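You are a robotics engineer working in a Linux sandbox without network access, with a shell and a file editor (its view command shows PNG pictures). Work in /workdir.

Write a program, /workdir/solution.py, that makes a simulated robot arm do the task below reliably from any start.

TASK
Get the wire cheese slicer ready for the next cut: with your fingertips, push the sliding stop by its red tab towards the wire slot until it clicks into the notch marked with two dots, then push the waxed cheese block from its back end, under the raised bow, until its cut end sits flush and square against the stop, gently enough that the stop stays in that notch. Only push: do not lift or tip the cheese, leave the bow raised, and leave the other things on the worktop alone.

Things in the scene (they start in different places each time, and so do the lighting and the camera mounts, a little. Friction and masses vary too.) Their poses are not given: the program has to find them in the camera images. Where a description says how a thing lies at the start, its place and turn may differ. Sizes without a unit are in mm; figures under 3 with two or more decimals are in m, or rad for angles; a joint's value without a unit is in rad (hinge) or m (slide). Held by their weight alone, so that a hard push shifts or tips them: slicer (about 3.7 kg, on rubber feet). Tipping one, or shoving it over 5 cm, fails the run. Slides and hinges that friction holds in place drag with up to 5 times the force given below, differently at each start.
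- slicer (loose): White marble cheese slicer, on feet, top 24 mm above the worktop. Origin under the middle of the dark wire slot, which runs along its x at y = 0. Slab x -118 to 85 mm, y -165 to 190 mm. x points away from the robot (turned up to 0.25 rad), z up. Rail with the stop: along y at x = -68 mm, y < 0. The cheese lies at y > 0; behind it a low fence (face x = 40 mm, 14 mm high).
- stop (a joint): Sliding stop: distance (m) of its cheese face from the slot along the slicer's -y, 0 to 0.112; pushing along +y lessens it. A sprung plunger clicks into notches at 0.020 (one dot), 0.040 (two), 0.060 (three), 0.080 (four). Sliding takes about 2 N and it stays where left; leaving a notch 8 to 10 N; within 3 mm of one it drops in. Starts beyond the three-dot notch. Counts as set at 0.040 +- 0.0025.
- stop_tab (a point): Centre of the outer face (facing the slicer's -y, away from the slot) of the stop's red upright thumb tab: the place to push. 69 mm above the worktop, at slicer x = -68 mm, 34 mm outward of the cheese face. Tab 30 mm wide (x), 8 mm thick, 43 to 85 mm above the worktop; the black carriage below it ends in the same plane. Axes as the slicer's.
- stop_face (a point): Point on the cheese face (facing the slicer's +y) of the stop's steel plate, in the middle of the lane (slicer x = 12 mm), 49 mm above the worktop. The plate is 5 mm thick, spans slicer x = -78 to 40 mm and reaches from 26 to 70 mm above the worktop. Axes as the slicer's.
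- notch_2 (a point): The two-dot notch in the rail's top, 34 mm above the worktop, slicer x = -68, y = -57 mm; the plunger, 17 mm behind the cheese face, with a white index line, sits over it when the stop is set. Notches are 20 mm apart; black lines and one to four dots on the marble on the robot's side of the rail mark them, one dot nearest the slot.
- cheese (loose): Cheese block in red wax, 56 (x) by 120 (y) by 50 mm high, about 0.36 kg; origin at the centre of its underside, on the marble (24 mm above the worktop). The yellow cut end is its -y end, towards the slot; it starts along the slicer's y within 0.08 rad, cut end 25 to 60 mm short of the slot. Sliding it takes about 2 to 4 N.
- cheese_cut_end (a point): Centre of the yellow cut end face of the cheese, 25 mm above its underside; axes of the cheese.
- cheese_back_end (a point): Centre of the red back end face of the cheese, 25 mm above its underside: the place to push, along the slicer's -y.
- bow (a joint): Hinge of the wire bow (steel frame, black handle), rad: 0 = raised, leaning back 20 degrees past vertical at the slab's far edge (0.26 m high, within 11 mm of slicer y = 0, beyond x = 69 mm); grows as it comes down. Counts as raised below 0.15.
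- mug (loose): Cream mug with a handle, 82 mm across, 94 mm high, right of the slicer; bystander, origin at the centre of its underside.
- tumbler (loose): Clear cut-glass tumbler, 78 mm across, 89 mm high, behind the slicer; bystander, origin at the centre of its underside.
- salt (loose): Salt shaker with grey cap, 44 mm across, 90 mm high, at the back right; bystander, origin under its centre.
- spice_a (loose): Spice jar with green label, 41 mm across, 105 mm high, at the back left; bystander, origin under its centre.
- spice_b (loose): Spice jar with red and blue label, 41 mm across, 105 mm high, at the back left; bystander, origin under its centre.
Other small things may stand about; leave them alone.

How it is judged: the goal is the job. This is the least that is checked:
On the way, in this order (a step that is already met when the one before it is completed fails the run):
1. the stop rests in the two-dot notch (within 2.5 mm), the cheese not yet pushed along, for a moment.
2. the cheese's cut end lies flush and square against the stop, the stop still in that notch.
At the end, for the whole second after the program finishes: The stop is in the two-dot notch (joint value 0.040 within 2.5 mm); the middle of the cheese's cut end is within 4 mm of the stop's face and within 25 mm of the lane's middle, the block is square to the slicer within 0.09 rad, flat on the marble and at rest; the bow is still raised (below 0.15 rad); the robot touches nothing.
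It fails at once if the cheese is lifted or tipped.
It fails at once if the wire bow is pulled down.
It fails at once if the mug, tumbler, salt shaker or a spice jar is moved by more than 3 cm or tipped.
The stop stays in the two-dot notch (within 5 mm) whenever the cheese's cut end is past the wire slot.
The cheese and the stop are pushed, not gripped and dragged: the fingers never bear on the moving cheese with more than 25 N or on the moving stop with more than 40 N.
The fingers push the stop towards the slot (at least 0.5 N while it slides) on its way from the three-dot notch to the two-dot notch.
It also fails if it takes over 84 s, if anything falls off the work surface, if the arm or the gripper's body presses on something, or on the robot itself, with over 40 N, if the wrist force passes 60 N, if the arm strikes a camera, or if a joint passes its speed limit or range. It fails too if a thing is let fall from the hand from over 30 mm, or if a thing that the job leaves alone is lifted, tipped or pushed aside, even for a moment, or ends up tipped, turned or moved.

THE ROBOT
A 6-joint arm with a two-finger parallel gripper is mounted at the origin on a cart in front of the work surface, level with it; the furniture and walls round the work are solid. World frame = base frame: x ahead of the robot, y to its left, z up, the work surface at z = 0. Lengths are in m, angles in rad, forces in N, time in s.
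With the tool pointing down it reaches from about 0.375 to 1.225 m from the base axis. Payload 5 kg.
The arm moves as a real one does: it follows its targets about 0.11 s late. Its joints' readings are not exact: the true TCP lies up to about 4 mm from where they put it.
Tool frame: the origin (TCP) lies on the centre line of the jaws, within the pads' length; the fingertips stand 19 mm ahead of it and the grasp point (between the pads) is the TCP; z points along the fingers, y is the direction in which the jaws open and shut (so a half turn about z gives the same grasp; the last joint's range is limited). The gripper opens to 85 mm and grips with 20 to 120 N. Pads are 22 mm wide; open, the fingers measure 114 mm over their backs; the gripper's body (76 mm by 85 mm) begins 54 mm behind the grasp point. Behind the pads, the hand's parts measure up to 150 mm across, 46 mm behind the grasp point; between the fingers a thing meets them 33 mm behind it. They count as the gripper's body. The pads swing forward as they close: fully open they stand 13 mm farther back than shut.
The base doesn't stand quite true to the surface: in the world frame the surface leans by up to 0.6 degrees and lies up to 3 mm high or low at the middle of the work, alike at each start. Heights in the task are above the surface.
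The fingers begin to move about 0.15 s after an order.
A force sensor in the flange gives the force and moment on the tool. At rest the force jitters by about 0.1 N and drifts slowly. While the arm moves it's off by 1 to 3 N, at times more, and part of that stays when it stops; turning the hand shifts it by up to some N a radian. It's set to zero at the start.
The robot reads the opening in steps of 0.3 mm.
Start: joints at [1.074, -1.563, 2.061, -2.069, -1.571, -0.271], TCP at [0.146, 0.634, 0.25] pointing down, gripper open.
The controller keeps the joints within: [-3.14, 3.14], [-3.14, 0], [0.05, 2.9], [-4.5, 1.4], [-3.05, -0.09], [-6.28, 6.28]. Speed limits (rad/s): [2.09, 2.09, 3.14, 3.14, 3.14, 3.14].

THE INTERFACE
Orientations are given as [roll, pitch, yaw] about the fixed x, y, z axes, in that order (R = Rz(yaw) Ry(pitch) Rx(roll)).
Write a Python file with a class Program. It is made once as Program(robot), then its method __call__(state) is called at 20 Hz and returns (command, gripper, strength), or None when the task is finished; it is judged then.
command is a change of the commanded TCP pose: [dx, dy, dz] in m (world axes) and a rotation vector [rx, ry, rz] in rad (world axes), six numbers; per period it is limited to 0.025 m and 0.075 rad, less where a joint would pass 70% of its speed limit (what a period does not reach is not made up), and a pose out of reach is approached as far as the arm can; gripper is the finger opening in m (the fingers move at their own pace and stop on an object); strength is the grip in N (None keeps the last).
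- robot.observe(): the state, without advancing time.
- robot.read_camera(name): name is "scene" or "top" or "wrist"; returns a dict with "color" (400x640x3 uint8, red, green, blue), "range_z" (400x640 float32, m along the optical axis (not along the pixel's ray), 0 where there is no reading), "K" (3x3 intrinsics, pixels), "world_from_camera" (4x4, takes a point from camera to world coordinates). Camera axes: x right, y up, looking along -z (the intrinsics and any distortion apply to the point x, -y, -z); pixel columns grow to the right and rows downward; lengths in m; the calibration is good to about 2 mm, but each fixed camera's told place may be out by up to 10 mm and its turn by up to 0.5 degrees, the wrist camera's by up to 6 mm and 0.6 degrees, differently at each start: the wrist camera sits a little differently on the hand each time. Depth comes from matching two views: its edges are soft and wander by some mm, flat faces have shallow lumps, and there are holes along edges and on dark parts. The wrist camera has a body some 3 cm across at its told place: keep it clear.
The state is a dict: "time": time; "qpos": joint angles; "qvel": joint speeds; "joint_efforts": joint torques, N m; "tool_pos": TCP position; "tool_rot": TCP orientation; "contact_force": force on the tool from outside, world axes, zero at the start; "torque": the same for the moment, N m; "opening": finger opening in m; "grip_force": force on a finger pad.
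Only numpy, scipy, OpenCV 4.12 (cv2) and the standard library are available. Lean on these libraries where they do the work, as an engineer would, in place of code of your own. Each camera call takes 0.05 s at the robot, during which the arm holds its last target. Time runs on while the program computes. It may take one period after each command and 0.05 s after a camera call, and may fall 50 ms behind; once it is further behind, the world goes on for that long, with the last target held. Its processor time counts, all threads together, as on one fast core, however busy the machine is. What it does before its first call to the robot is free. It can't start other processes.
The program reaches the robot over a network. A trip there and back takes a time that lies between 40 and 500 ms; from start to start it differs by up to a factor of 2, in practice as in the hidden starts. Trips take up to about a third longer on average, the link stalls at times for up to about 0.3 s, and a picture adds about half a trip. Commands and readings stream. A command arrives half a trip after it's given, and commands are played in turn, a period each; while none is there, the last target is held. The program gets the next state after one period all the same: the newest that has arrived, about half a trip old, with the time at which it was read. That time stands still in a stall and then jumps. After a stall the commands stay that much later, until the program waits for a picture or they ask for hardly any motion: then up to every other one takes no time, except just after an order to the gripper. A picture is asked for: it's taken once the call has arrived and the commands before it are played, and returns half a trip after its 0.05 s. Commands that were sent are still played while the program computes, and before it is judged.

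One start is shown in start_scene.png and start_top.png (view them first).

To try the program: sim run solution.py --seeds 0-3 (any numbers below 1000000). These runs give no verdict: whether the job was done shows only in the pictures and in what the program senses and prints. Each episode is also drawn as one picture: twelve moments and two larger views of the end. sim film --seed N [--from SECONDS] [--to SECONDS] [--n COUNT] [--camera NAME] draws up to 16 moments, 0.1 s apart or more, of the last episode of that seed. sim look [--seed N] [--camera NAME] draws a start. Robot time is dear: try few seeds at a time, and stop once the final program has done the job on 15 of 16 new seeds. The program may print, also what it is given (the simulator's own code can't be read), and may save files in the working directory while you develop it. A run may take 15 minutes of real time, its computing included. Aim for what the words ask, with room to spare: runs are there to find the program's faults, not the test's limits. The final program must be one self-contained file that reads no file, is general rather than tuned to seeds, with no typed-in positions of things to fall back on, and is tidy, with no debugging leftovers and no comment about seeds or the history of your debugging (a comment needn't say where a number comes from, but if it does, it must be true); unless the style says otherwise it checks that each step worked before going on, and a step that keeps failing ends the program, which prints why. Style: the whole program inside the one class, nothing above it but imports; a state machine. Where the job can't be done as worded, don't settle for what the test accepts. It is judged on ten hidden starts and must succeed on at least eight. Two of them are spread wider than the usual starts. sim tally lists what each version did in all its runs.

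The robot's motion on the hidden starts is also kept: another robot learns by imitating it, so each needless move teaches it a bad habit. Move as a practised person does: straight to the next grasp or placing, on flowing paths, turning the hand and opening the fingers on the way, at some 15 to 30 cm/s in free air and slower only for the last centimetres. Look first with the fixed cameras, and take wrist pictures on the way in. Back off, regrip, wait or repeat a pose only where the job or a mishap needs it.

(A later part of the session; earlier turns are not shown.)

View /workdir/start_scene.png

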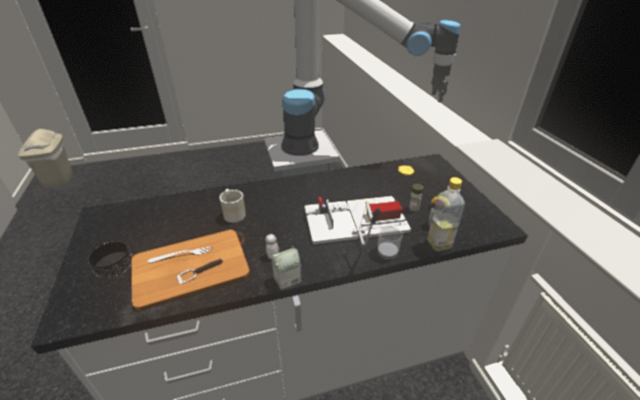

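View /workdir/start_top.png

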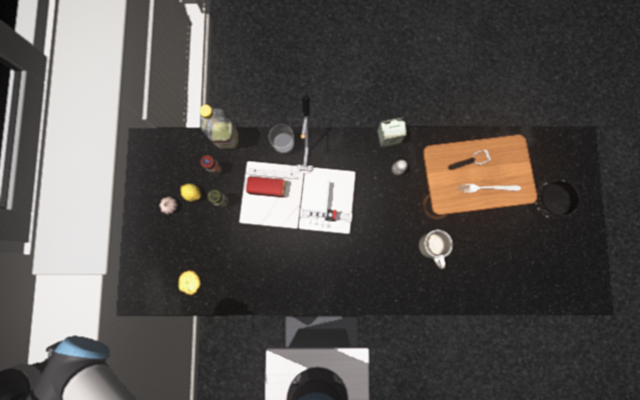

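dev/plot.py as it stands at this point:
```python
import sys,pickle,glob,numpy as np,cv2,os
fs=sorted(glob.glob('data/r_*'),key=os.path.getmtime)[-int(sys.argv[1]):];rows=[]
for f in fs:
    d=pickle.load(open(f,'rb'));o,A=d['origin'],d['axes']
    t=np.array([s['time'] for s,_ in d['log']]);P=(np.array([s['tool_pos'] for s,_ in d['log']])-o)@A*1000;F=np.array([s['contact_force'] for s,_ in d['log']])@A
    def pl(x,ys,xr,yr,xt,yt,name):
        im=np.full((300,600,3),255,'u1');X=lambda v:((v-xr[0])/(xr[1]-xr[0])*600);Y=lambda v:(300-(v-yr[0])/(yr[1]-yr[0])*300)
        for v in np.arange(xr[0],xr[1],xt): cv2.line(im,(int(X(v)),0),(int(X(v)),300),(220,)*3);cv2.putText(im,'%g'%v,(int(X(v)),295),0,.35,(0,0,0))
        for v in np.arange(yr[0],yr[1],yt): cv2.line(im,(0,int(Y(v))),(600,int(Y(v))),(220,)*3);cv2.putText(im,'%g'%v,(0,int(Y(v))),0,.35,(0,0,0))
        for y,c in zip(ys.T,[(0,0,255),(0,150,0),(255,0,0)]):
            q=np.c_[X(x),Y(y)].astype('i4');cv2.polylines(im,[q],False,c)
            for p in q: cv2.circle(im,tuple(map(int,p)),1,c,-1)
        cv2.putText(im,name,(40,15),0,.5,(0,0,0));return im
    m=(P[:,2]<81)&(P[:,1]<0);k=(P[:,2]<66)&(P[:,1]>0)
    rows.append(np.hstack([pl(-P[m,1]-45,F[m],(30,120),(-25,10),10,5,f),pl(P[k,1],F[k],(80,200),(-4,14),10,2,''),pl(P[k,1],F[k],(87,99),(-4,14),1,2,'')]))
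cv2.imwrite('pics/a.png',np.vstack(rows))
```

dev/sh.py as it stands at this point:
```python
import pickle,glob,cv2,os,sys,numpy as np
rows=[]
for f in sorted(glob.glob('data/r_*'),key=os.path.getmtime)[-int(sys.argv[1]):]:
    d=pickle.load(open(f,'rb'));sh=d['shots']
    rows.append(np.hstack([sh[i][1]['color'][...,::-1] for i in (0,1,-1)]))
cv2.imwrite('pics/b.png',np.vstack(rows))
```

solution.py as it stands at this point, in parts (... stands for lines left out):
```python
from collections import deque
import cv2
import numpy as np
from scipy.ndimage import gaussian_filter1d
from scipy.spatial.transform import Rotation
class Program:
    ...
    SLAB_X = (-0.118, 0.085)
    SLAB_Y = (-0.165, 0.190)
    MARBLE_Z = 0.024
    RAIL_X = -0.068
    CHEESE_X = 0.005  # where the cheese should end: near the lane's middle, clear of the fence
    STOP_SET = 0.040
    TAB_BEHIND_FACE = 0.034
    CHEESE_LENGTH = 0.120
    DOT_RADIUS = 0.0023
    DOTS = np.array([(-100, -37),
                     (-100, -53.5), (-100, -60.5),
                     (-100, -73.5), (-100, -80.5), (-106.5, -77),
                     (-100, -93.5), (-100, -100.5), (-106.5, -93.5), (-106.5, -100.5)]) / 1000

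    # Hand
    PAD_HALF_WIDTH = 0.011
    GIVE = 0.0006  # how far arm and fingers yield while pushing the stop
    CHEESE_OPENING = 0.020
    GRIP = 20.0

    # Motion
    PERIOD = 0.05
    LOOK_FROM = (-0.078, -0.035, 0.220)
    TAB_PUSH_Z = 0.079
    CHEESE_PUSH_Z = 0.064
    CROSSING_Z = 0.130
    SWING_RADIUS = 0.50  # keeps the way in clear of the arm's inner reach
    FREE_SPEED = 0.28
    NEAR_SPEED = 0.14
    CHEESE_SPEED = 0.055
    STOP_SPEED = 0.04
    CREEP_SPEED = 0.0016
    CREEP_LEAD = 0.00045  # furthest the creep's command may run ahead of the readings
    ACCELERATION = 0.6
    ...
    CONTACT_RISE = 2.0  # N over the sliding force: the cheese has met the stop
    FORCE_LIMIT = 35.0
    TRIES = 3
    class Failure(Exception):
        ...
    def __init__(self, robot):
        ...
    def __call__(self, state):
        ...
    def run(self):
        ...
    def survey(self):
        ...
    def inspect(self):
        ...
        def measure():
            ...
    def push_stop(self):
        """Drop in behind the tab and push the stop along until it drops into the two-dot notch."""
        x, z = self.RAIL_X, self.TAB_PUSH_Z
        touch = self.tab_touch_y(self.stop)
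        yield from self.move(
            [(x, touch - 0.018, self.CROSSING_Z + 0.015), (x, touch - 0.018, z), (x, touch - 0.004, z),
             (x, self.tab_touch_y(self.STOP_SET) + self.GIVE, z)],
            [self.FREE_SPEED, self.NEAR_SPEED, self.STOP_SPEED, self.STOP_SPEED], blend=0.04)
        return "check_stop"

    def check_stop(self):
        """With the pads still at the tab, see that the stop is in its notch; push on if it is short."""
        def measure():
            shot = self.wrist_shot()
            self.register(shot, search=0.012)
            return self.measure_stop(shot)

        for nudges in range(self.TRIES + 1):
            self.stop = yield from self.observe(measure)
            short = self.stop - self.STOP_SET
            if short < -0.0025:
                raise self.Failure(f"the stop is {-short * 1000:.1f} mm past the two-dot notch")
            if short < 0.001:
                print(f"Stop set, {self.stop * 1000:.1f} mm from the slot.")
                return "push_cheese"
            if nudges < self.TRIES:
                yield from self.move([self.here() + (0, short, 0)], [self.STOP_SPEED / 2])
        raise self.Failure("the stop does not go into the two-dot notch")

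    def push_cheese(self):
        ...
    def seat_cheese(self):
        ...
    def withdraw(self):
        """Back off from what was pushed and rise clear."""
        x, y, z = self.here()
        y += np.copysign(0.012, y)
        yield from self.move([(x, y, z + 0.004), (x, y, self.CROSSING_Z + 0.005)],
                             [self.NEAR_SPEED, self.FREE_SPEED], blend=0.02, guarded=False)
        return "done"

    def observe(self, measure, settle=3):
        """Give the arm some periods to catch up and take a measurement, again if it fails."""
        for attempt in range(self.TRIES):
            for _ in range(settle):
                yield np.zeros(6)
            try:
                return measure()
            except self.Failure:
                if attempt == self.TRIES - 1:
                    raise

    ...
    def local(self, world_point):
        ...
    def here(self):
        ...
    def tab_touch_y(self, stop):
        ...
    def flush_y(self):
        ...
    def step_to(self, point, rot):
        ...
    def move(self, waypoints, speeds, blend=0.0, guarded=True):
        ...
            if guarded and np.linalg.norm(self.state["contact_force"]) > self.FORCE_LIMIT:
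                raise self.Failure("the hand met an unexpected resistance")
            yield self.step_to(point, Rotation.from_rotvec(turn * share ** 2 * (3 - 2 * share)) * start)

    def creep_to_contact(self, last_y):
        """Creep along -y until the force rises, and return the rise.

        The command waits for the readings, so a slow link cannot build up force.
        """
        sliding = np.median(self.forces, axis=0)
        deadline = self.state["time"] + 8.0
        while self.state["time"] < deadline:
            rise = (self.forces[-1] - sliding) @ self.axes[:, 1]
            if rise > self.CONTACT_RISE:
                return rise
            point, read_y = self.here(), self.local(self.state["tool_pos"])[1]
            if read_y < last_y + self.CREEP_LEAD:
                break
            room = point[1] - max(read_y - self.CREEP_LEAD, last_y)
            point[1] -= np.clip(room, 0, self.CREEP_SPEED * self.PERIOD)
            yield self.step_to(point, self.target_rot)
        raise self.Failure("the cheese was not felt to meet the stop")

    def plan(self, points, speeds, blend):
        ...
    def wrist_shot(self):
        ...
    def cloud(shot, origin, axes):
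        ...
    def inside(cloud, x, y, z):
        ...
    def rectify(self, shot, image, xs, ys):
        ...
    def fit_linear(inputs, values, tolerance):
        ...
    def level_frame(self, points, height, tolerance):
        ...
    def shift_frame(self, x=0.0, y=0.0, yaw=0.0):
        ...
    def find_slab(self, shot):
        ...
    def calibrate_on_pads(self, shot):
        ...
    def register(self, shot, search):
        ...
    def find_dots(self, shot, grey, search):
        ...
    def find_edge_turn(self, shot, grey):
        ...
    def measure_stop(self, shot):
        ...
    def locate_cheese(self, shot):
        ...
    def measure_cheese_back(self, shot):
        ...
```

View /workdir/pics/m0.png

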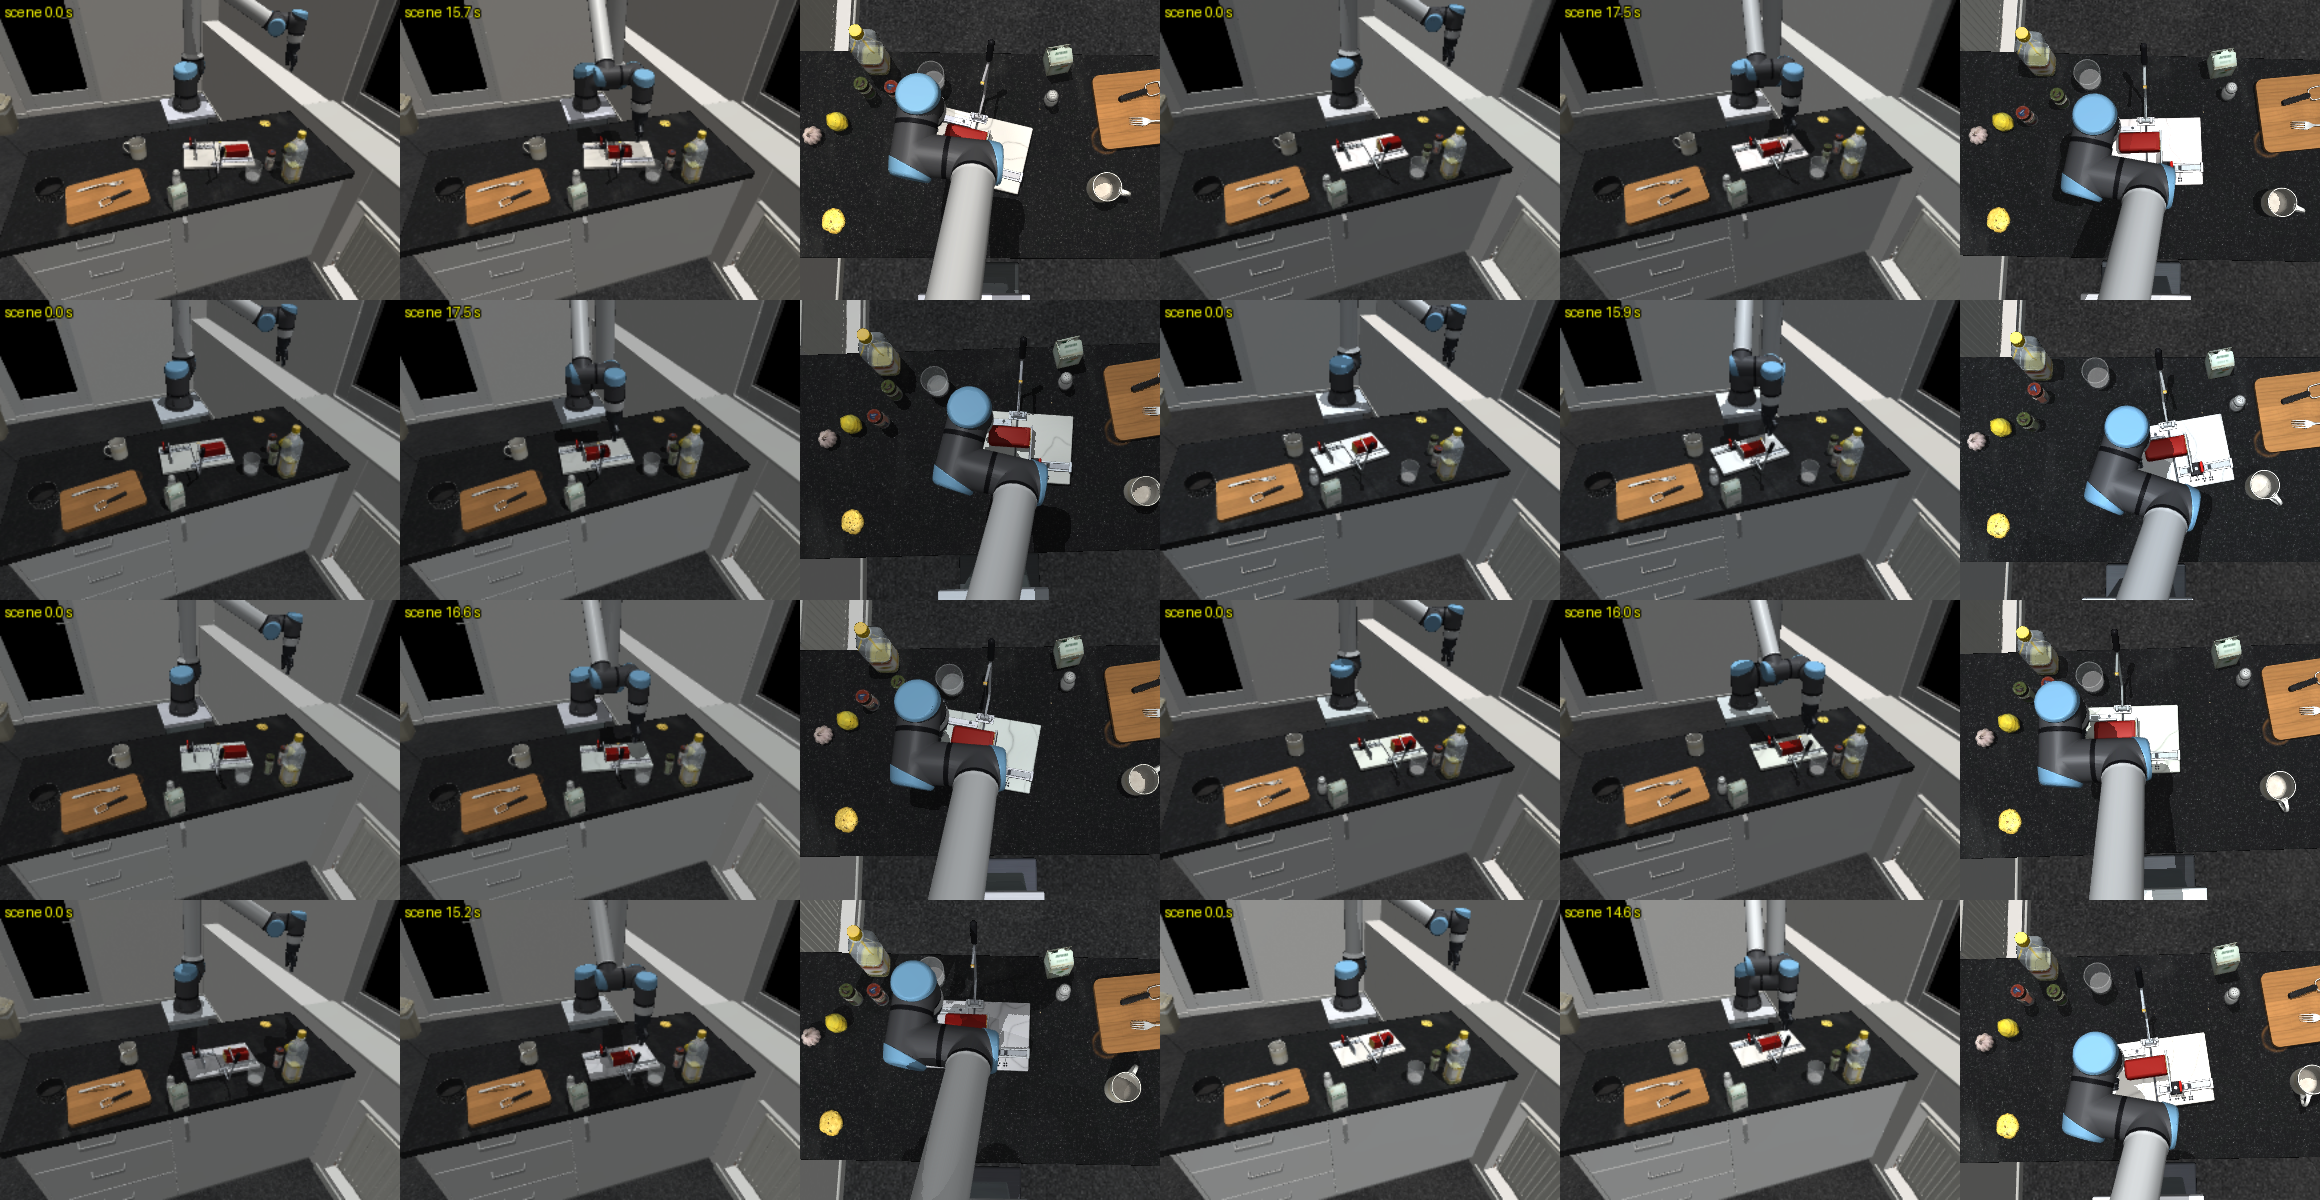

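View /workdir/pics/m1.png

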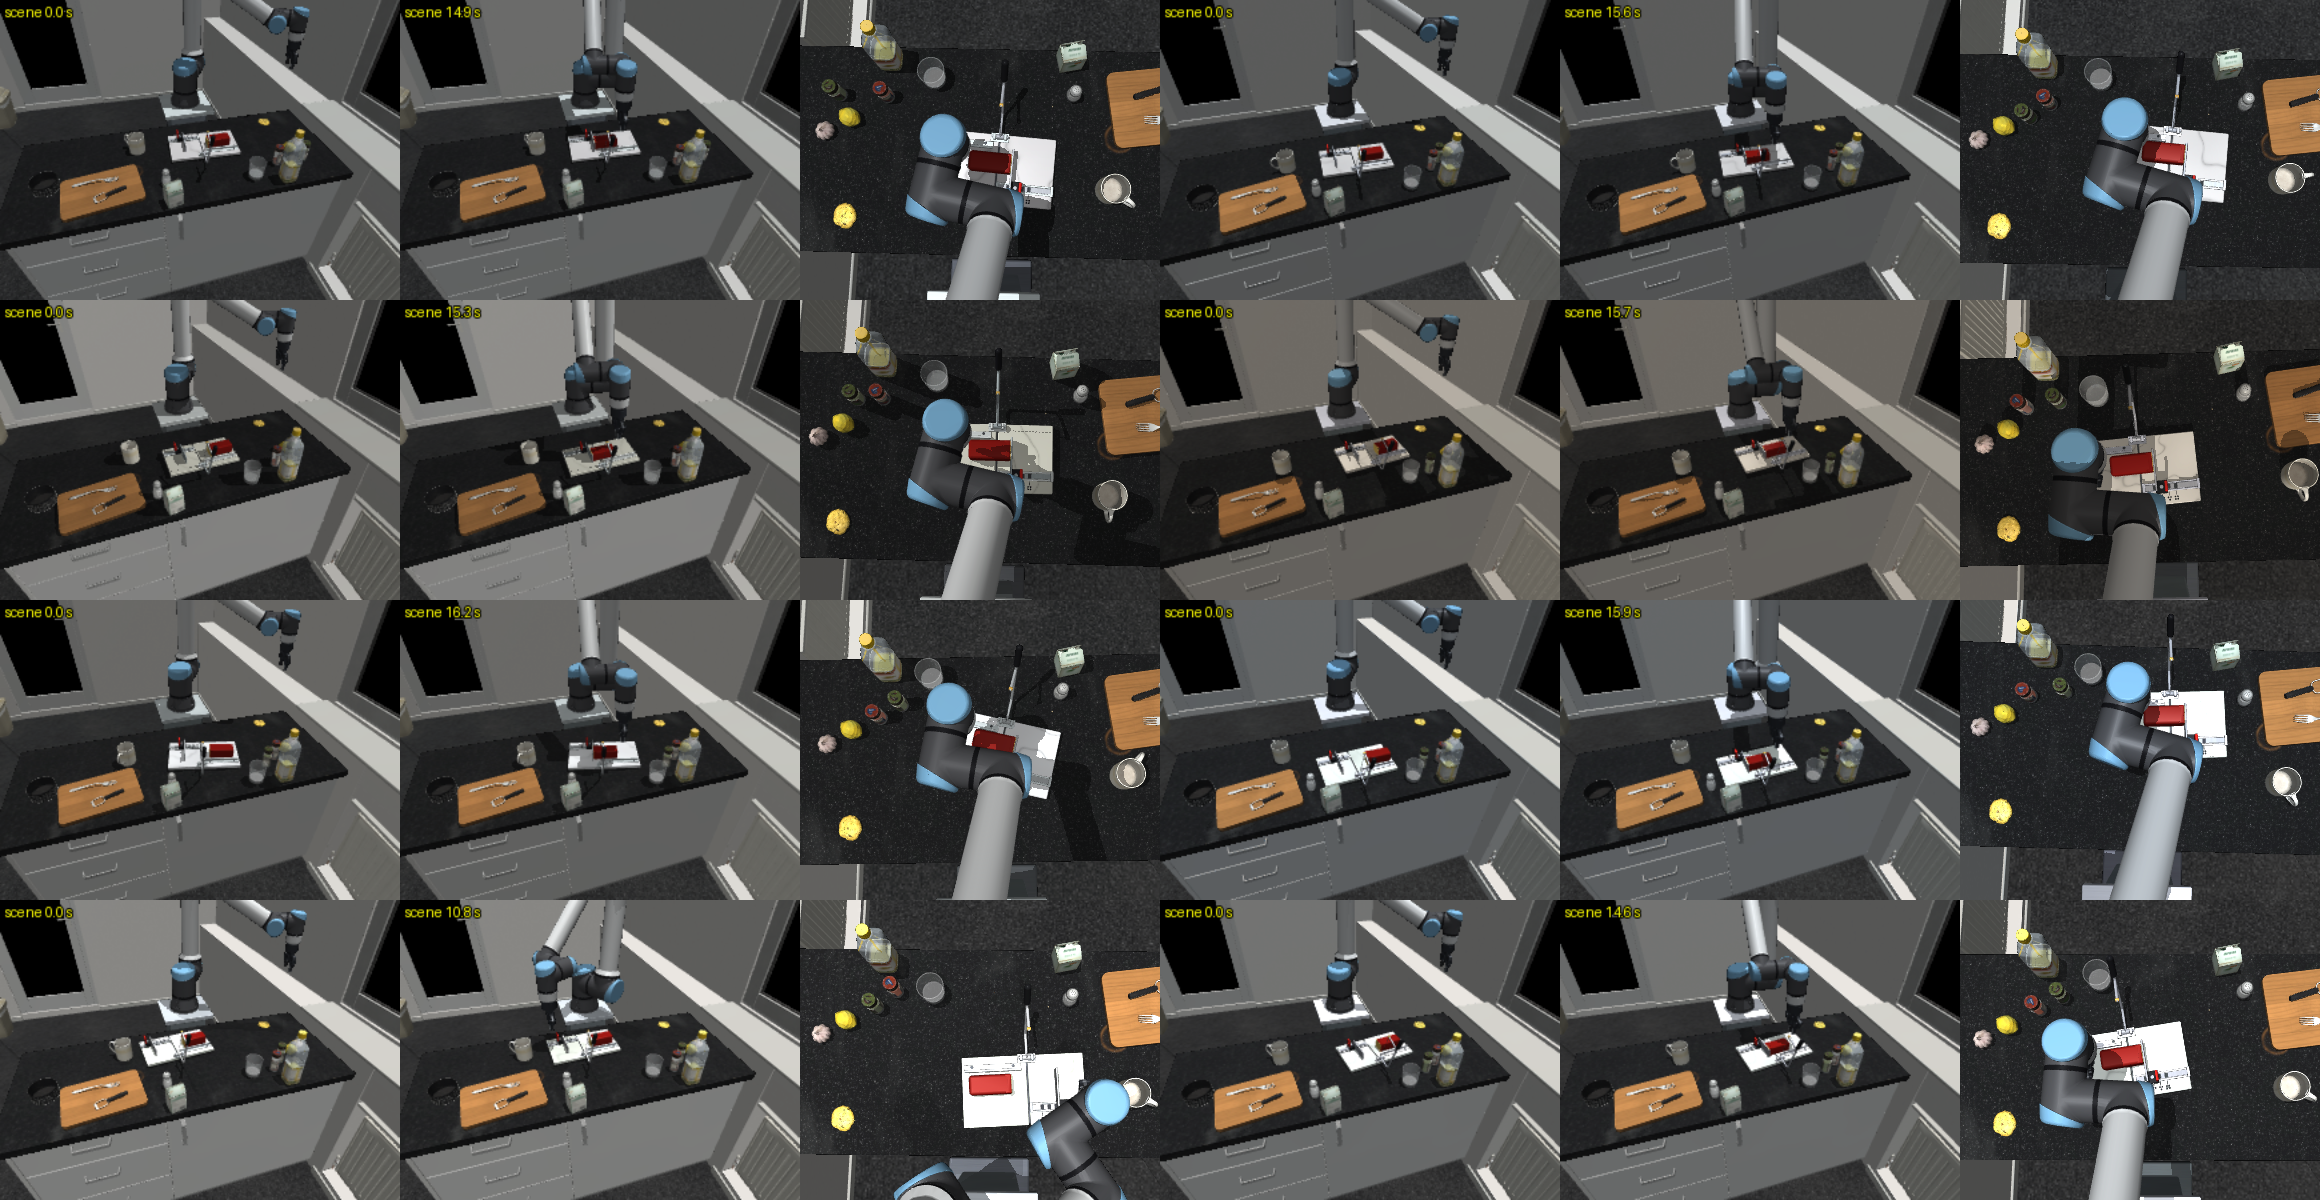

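```bash
cd /workdir; sim film --seed 114 --from 3.8 --to 9.8 --n 6 --camera wrist
```

```text
picture: /workdir/pics/part_0_114.png
```

View /workdir/pics/part_0_114.png

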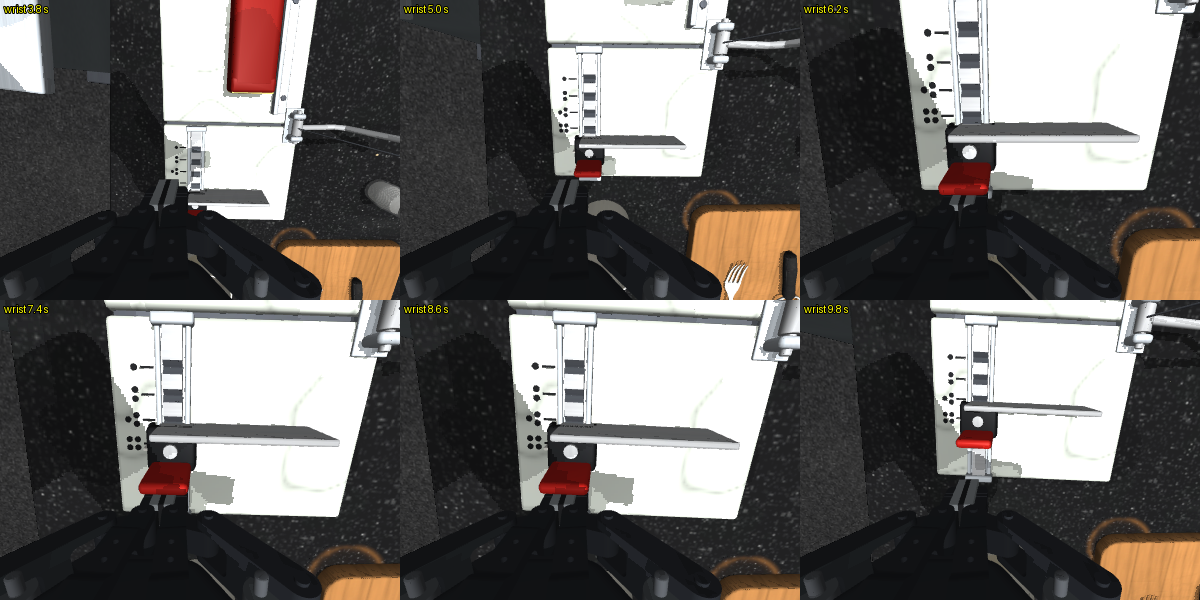

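```bash
cd /workdir; python3 - <<'E'
s=open('solution.py').read()
def r(a,b):
    global s
    assert s.count(a)==1,a
    s=s.replace(a,b)
r("    TAB_PUSH_Z = 0.079\n","    TAB_PUSH_Z = (0.085, 0.073)  # at the start and the end of the push\n")
r('''drops into the two-dot notch."""
        x, z = self.RAIL_X, self.TAB_PUSH_Z
''','''drops into the two-dot notch.

        The pads slide down the tab as they push: their friction then presses the
        slicer onto its feet, so that a stiff notch gives way before the feet do.
        """
        x, (z, end_z) = self.RAIL_X, self.TAB_PUSH_Z
''')
r("+ self.GIVE, z)]","+ self.GIVE, end_z)]")
r("self.register(shot, search=0.012)","self.register(shot, search=0.045)")
r('''        for nudges in range(self.TRIES + 1):
            self.stop = yield from self.observe(measure)
''','''        first_place = self.origin
        for nudges in range(self.TRIES + 1):
            self.stop = yield from self.observe(measure)
''')
r('''            if nudges < self.TRIES:
                yield from self.move([self.here() + (0, short, 0)], [self.STOP_SPEED / 2])
''','''            if np.linalg.norm(self.origin - first_place) + short > self.SHOVE_LIMIT:
                raise self.Failure("the slicer slides on the worktop instead of the stop on its rail")
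            if nudges < self.TRIES:
                yield from self.move([self.here() + (0, short, -min(short / 3, 0.003))], [self.STOP_SPEED / 2])
''')
r("    TRIES = 3\n","    SHOVE_LIMIT = 0.045  # no further push that could take the slicer this far from its place\n    TRIES = 3\n")
open('solution.py','w').write(s)
E
cat solution.py dev/wrap.txt > dev/t.py; sed -n 1,6p dev/wrap2.txt >> dev/t.py; sim run dev/t.py --seeds 114-115;  sim run dev/t.py --seeds 9; sed -i 's/P\[:,2\]<81/P[:,2]<88/; s/(-25,10)/(-25,25)/' dev/plot.py; python3 dev/plot.py 3; python3 dev/sh.py 3
```

View /workdir/pics/a.png

```text
seed 114: ran (16.57 s)
  peaks (forces smoothed over 0.04 s; joint_speed as a share of its limit): {'wrist_N': 14.76, 'joint_speed': 0.37}
  printed:
      dots [11.6 13.7]
      dots [ 1.6 -2.2]
      stop 104.6 [-88.7 -45.7 224.9]
      cheese [ -2.9 168.5] shift [ 2.6 -0.7  0. ]
      dots [ 0.3 -1.3]
      dots [ 0.  -0.1]
      stop 39.5 [-68.3 -83.   72.6]
    Stop set, 39.5 mm from the slot.
    Cheese against the stop: felt 2.4 N more, cut end 39.5 mm past the slot, -0.003 rad from square.
    tag 458_338
seed 115: ran (14.76 s, 0.06 s of it while the program computed)
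  peaks (forces smoothed over 0.04 s; joint_speed as a share of its limit): {'wrist_N': 18.06, 'joint_speed': 0.31}
  printed:
      dots [4.4 5.2]
      dots [ 0.5 -0.7]
      stop 75.7 [-82.3 -36.7 226.5]
      cheese [ -6.2 150.2] shift [-2.3 -0.2  0. ]
      dots [ 1.7 -1.8]
      dots [-0.1  0.1]
      stop 39.6 [-69.6 -82.7  72.3]
    Stop set, 39.6 mm from the slot.
    Cheese against the stop: felt 2.0 N more, cut end 39.6 mm past the slot, +0.001 rad from square.
    tag 544_547
seed 114 drawn, picture: /workdir/pics/film_34_114.png
seed 115 drawn, picture: /workdir/pics/film_34_115.png
2 run
seed 9: ran (16.17 s)
  peaks (forces smoothed over 0.04 s; joint_speed as a share of its limit): {'wrist_N': 17.9, 'joint_speed': 0.32}
  printed:
      dots [-10.9   5.7]
      dots [ 0.3 -0.4]
      stop 67.5 [-65.  -37.6 217.8]
      cheese [ -5.6 177.6] shift [ 0.5 -3.   0. ]
      dots [ 0.3 -1.8]
      dots [ 0.2 -0.1]
      stop 39.2 [-68.5 -82.5  72.9]
    Stop set, 39.2 mm from the slot.
    Cheese against the stop: felt 2.7 N more, cut end 39.4 mm past the slot, -0.006 rad from square.
    tag 509_367
seed 9 drawn, picture: /workdir/pics/film_35_9.png
1 run
```

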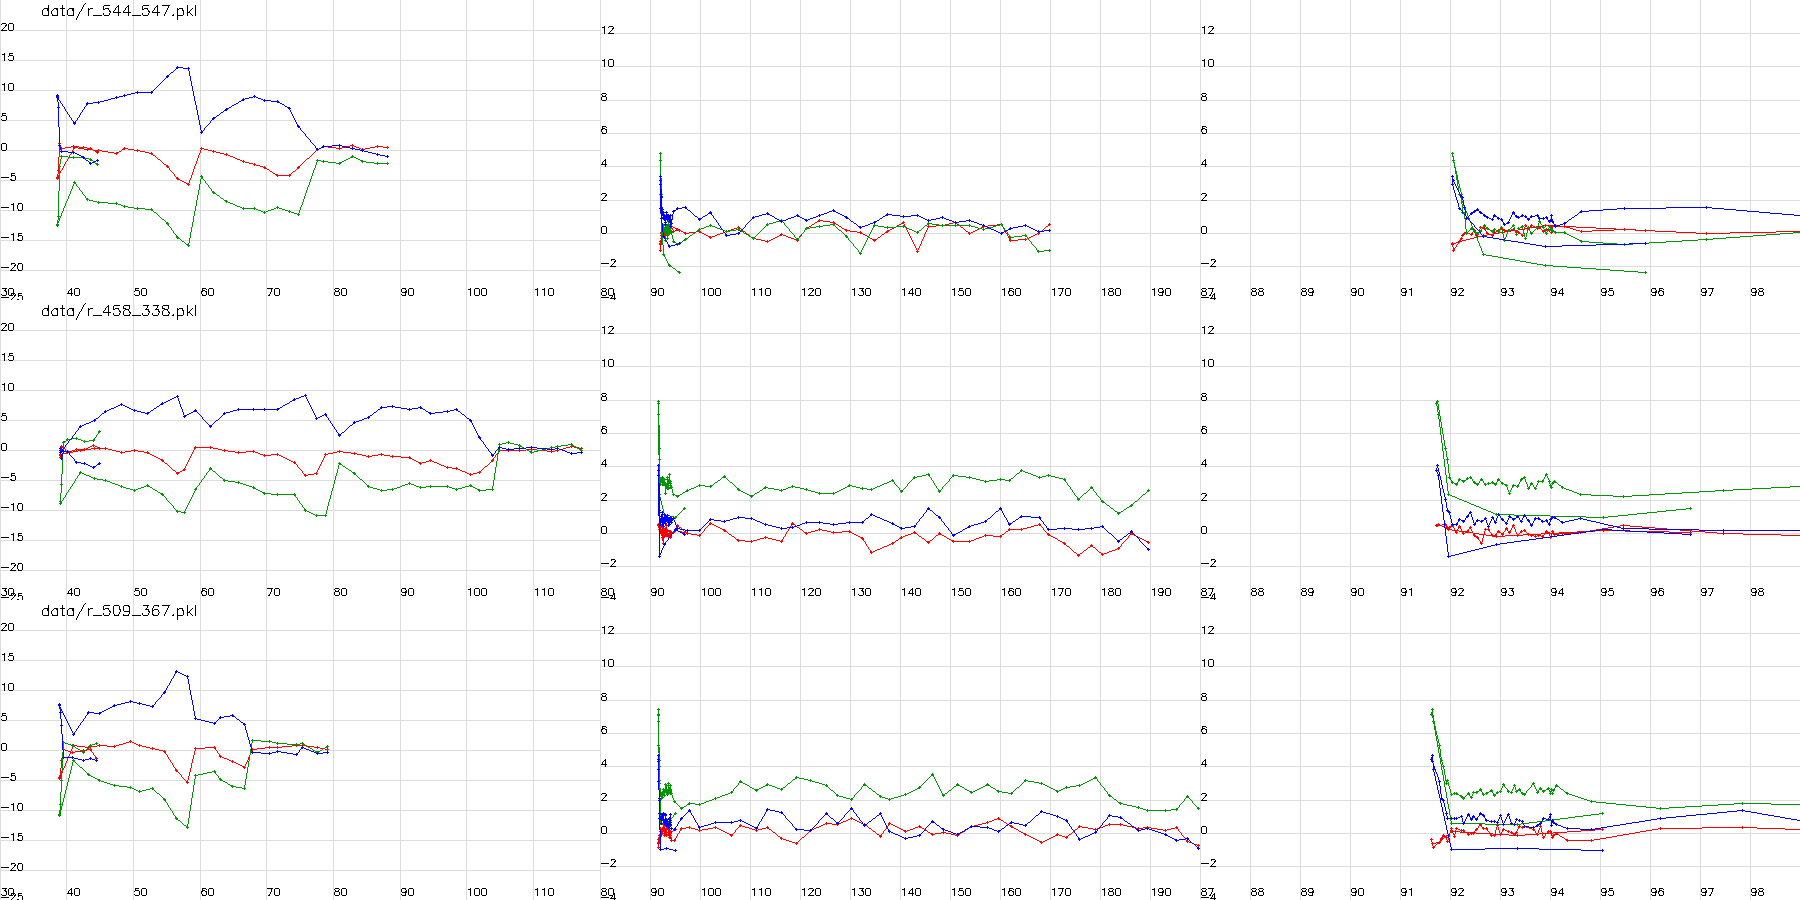

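```bash
cd /workdir; python3 - <<'E'
s=open('solution.py').read()
def r(a,b):
    global s
    assert s.count(a)==1,a
    s=s.replace(a,b)
r("    GIVE = 0.0006  # how far arm and fingers yield while pushing the stop\n","")
r(" + self.GIVE, end_z",", end_z")
r('''self.observe(measure)
        return "push_stop"
''','''self.observe(measure)
        reached = np.array(self.robot.observe()["tool_pos"])
        if np.linalg.norm(reached - self.target) > 0.004:  # the viewpoint lay beyond the arm's reach
            self.target = reached
        return "push_stop"
''')
s=s.replace("self.observe(","self.sense(").replace("def observe(self, measure","def sense(self, measure")
r("so a slow link cannot build up force","so that a slow link does not build up force")
open('solution.py','w').write(s)
E
sed -i 's/s.observe(m)/s.sense(m)/' dev/wrap2.txt
cat solution.py dev/wrap.txt dev/wrap2.txt > dev/t.py; sim run dev/t.py --seeds 10-12; python3 dev/plot.py 3
python3 - <<'E'
import pickle,glob,os,numpy as np
for f in sorted(glob.glob('data/r_*'),key=os.path.getmtime)[-12:]:
    d=pickle.load(open(f,'rb'));st=d['shots'][1][2]
    T=[t for s,t in d['log'] if s['time']<st['time']-.04][-1]
    print(f,'lag at look',np.linalg.norm(T-st['tool_pos']).round(5))
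E
```

View /workdir/pics/a.png

```text
seed 10: ran (17.86 s, 0.37 s of it while the program computed)
  peaks (forces smoothed over 0.04 s; joint_speed as a share of its limit): {'wrist_N': 16.65, 'joint_speed': 0.34}
  printed:
      dots [ 0.2 -0.9]
      dots [-0.3  0.3]
      stop 84.6 [-77.8 -31.9 221.4]
      cheese [ -5.9 151.5] shift [3.6 3.4 0. ]
      dots [ 1.7 -0.7]
      dots [ 0.  -0.1]
      stop 40.9 [-69.9 -84.3  72.7]
    Stop set, 40.9 mm from the slot.
    Cheese against the stop: felt 2.8 N more, cut end 40.3 mm past the slot, +0.002 rad from square.
      dots [-1.4  0.3]
      dots [-0.1  0.1]
      FINAL stop 173 -0.0398 cheese line [-0.005  -0.0013]
    tag 502_376
seed 11: ran (19.3 s, 0.23 s of it while the program computed)
  peaks (forces smoothed over 0.04 s; joint_speed as a share of its limit): {'wrist_N': 16.99, 'joint_speed': 0.35}
  printed:
      dots [13.1  5.8]
      dots [-0.1  0.2]
      stop 107.2 [-88.4 -39.4 219.9]
      cheese [ -2.2 178.3] shift [ 5.2 -1.9  0. ]
      dots [-0.2 -0.2]
      dots [-0.1  0.1]
      stop 40.8 [-67.7 -84.9  72.9]
    Stop set, 40.8 mm from the slot.
    Cheese against the stop: felt 2.4 N more, cut end 40.7 mm past the slot, +0.010 rad from square.
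      dots [-0.4 -0.4]
      dots [ 0.  -0.1]
      FINAL stop 172 -0.0399 cheese line [0.0006 0.004 ]
    tag 513_406
seed 12: ran (18.45 s, 0.77 s of it while the program computed)
  peaks (forces smoothed over 0.04 s; joint_speed as a share of its limit): {'wrist_N': 16.52, 'joint_speed': 0.29}
  printed:
      dots [-2.4 -1.8]
      dots [ 0.6 -0.7]
      stop 104.7 [-75.8 -31.3 215.4]
      cheese [-1.000e-01  1.545e+02] shift [-2.   0.1  0. ]
      dots [ 1.9 -0.3]
      dots [0.1 0. ]
      stop 40.9 [-70.1 -84.8  72.9]
    Stop set, 40.9 mm from the slot.
    Cheese against the stop: felt 2.7 N more, cut end 40.4 mm past the slot, +0.002 rad from square.
      dots [-1.9  0.1]
      dots [ 0.  -0.2]
      FINAL stop 160 -0.0402 cheese line [0.0031 0.0033]
    tag 599_421
seed 10 drawn, picture: /workdir/pics/film_38_10.png
seed 11 drawn, picture: /workdir/pics/film_38_11.png
seed 12 drawn, picture: /workdir/pics/film_38_12.png
3 run
data/r_533_595.pkl lag at look 0.00073
data/r_565_588.pkl lag at look 0.00081
data/r_579_425.pkl lag at look 0.001
data/r_533_593.pkl lag at look 0.00082
data/r_508_369.pkl lag at look 0.00079
data/r_596_588.pkl lag at look 0.00086
data/r_544_547.pkl lag at look 0.00082
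data/r_458_338.pkl lag at look 0.00079
data/r_509_367.pkl lag at look 0.00075
data/r_599_421.pkl lag at look 0.00087
data/r_502_376.pkl lag at look 0.00086
data/r_513_406.pkl lag at look 0.00083
```

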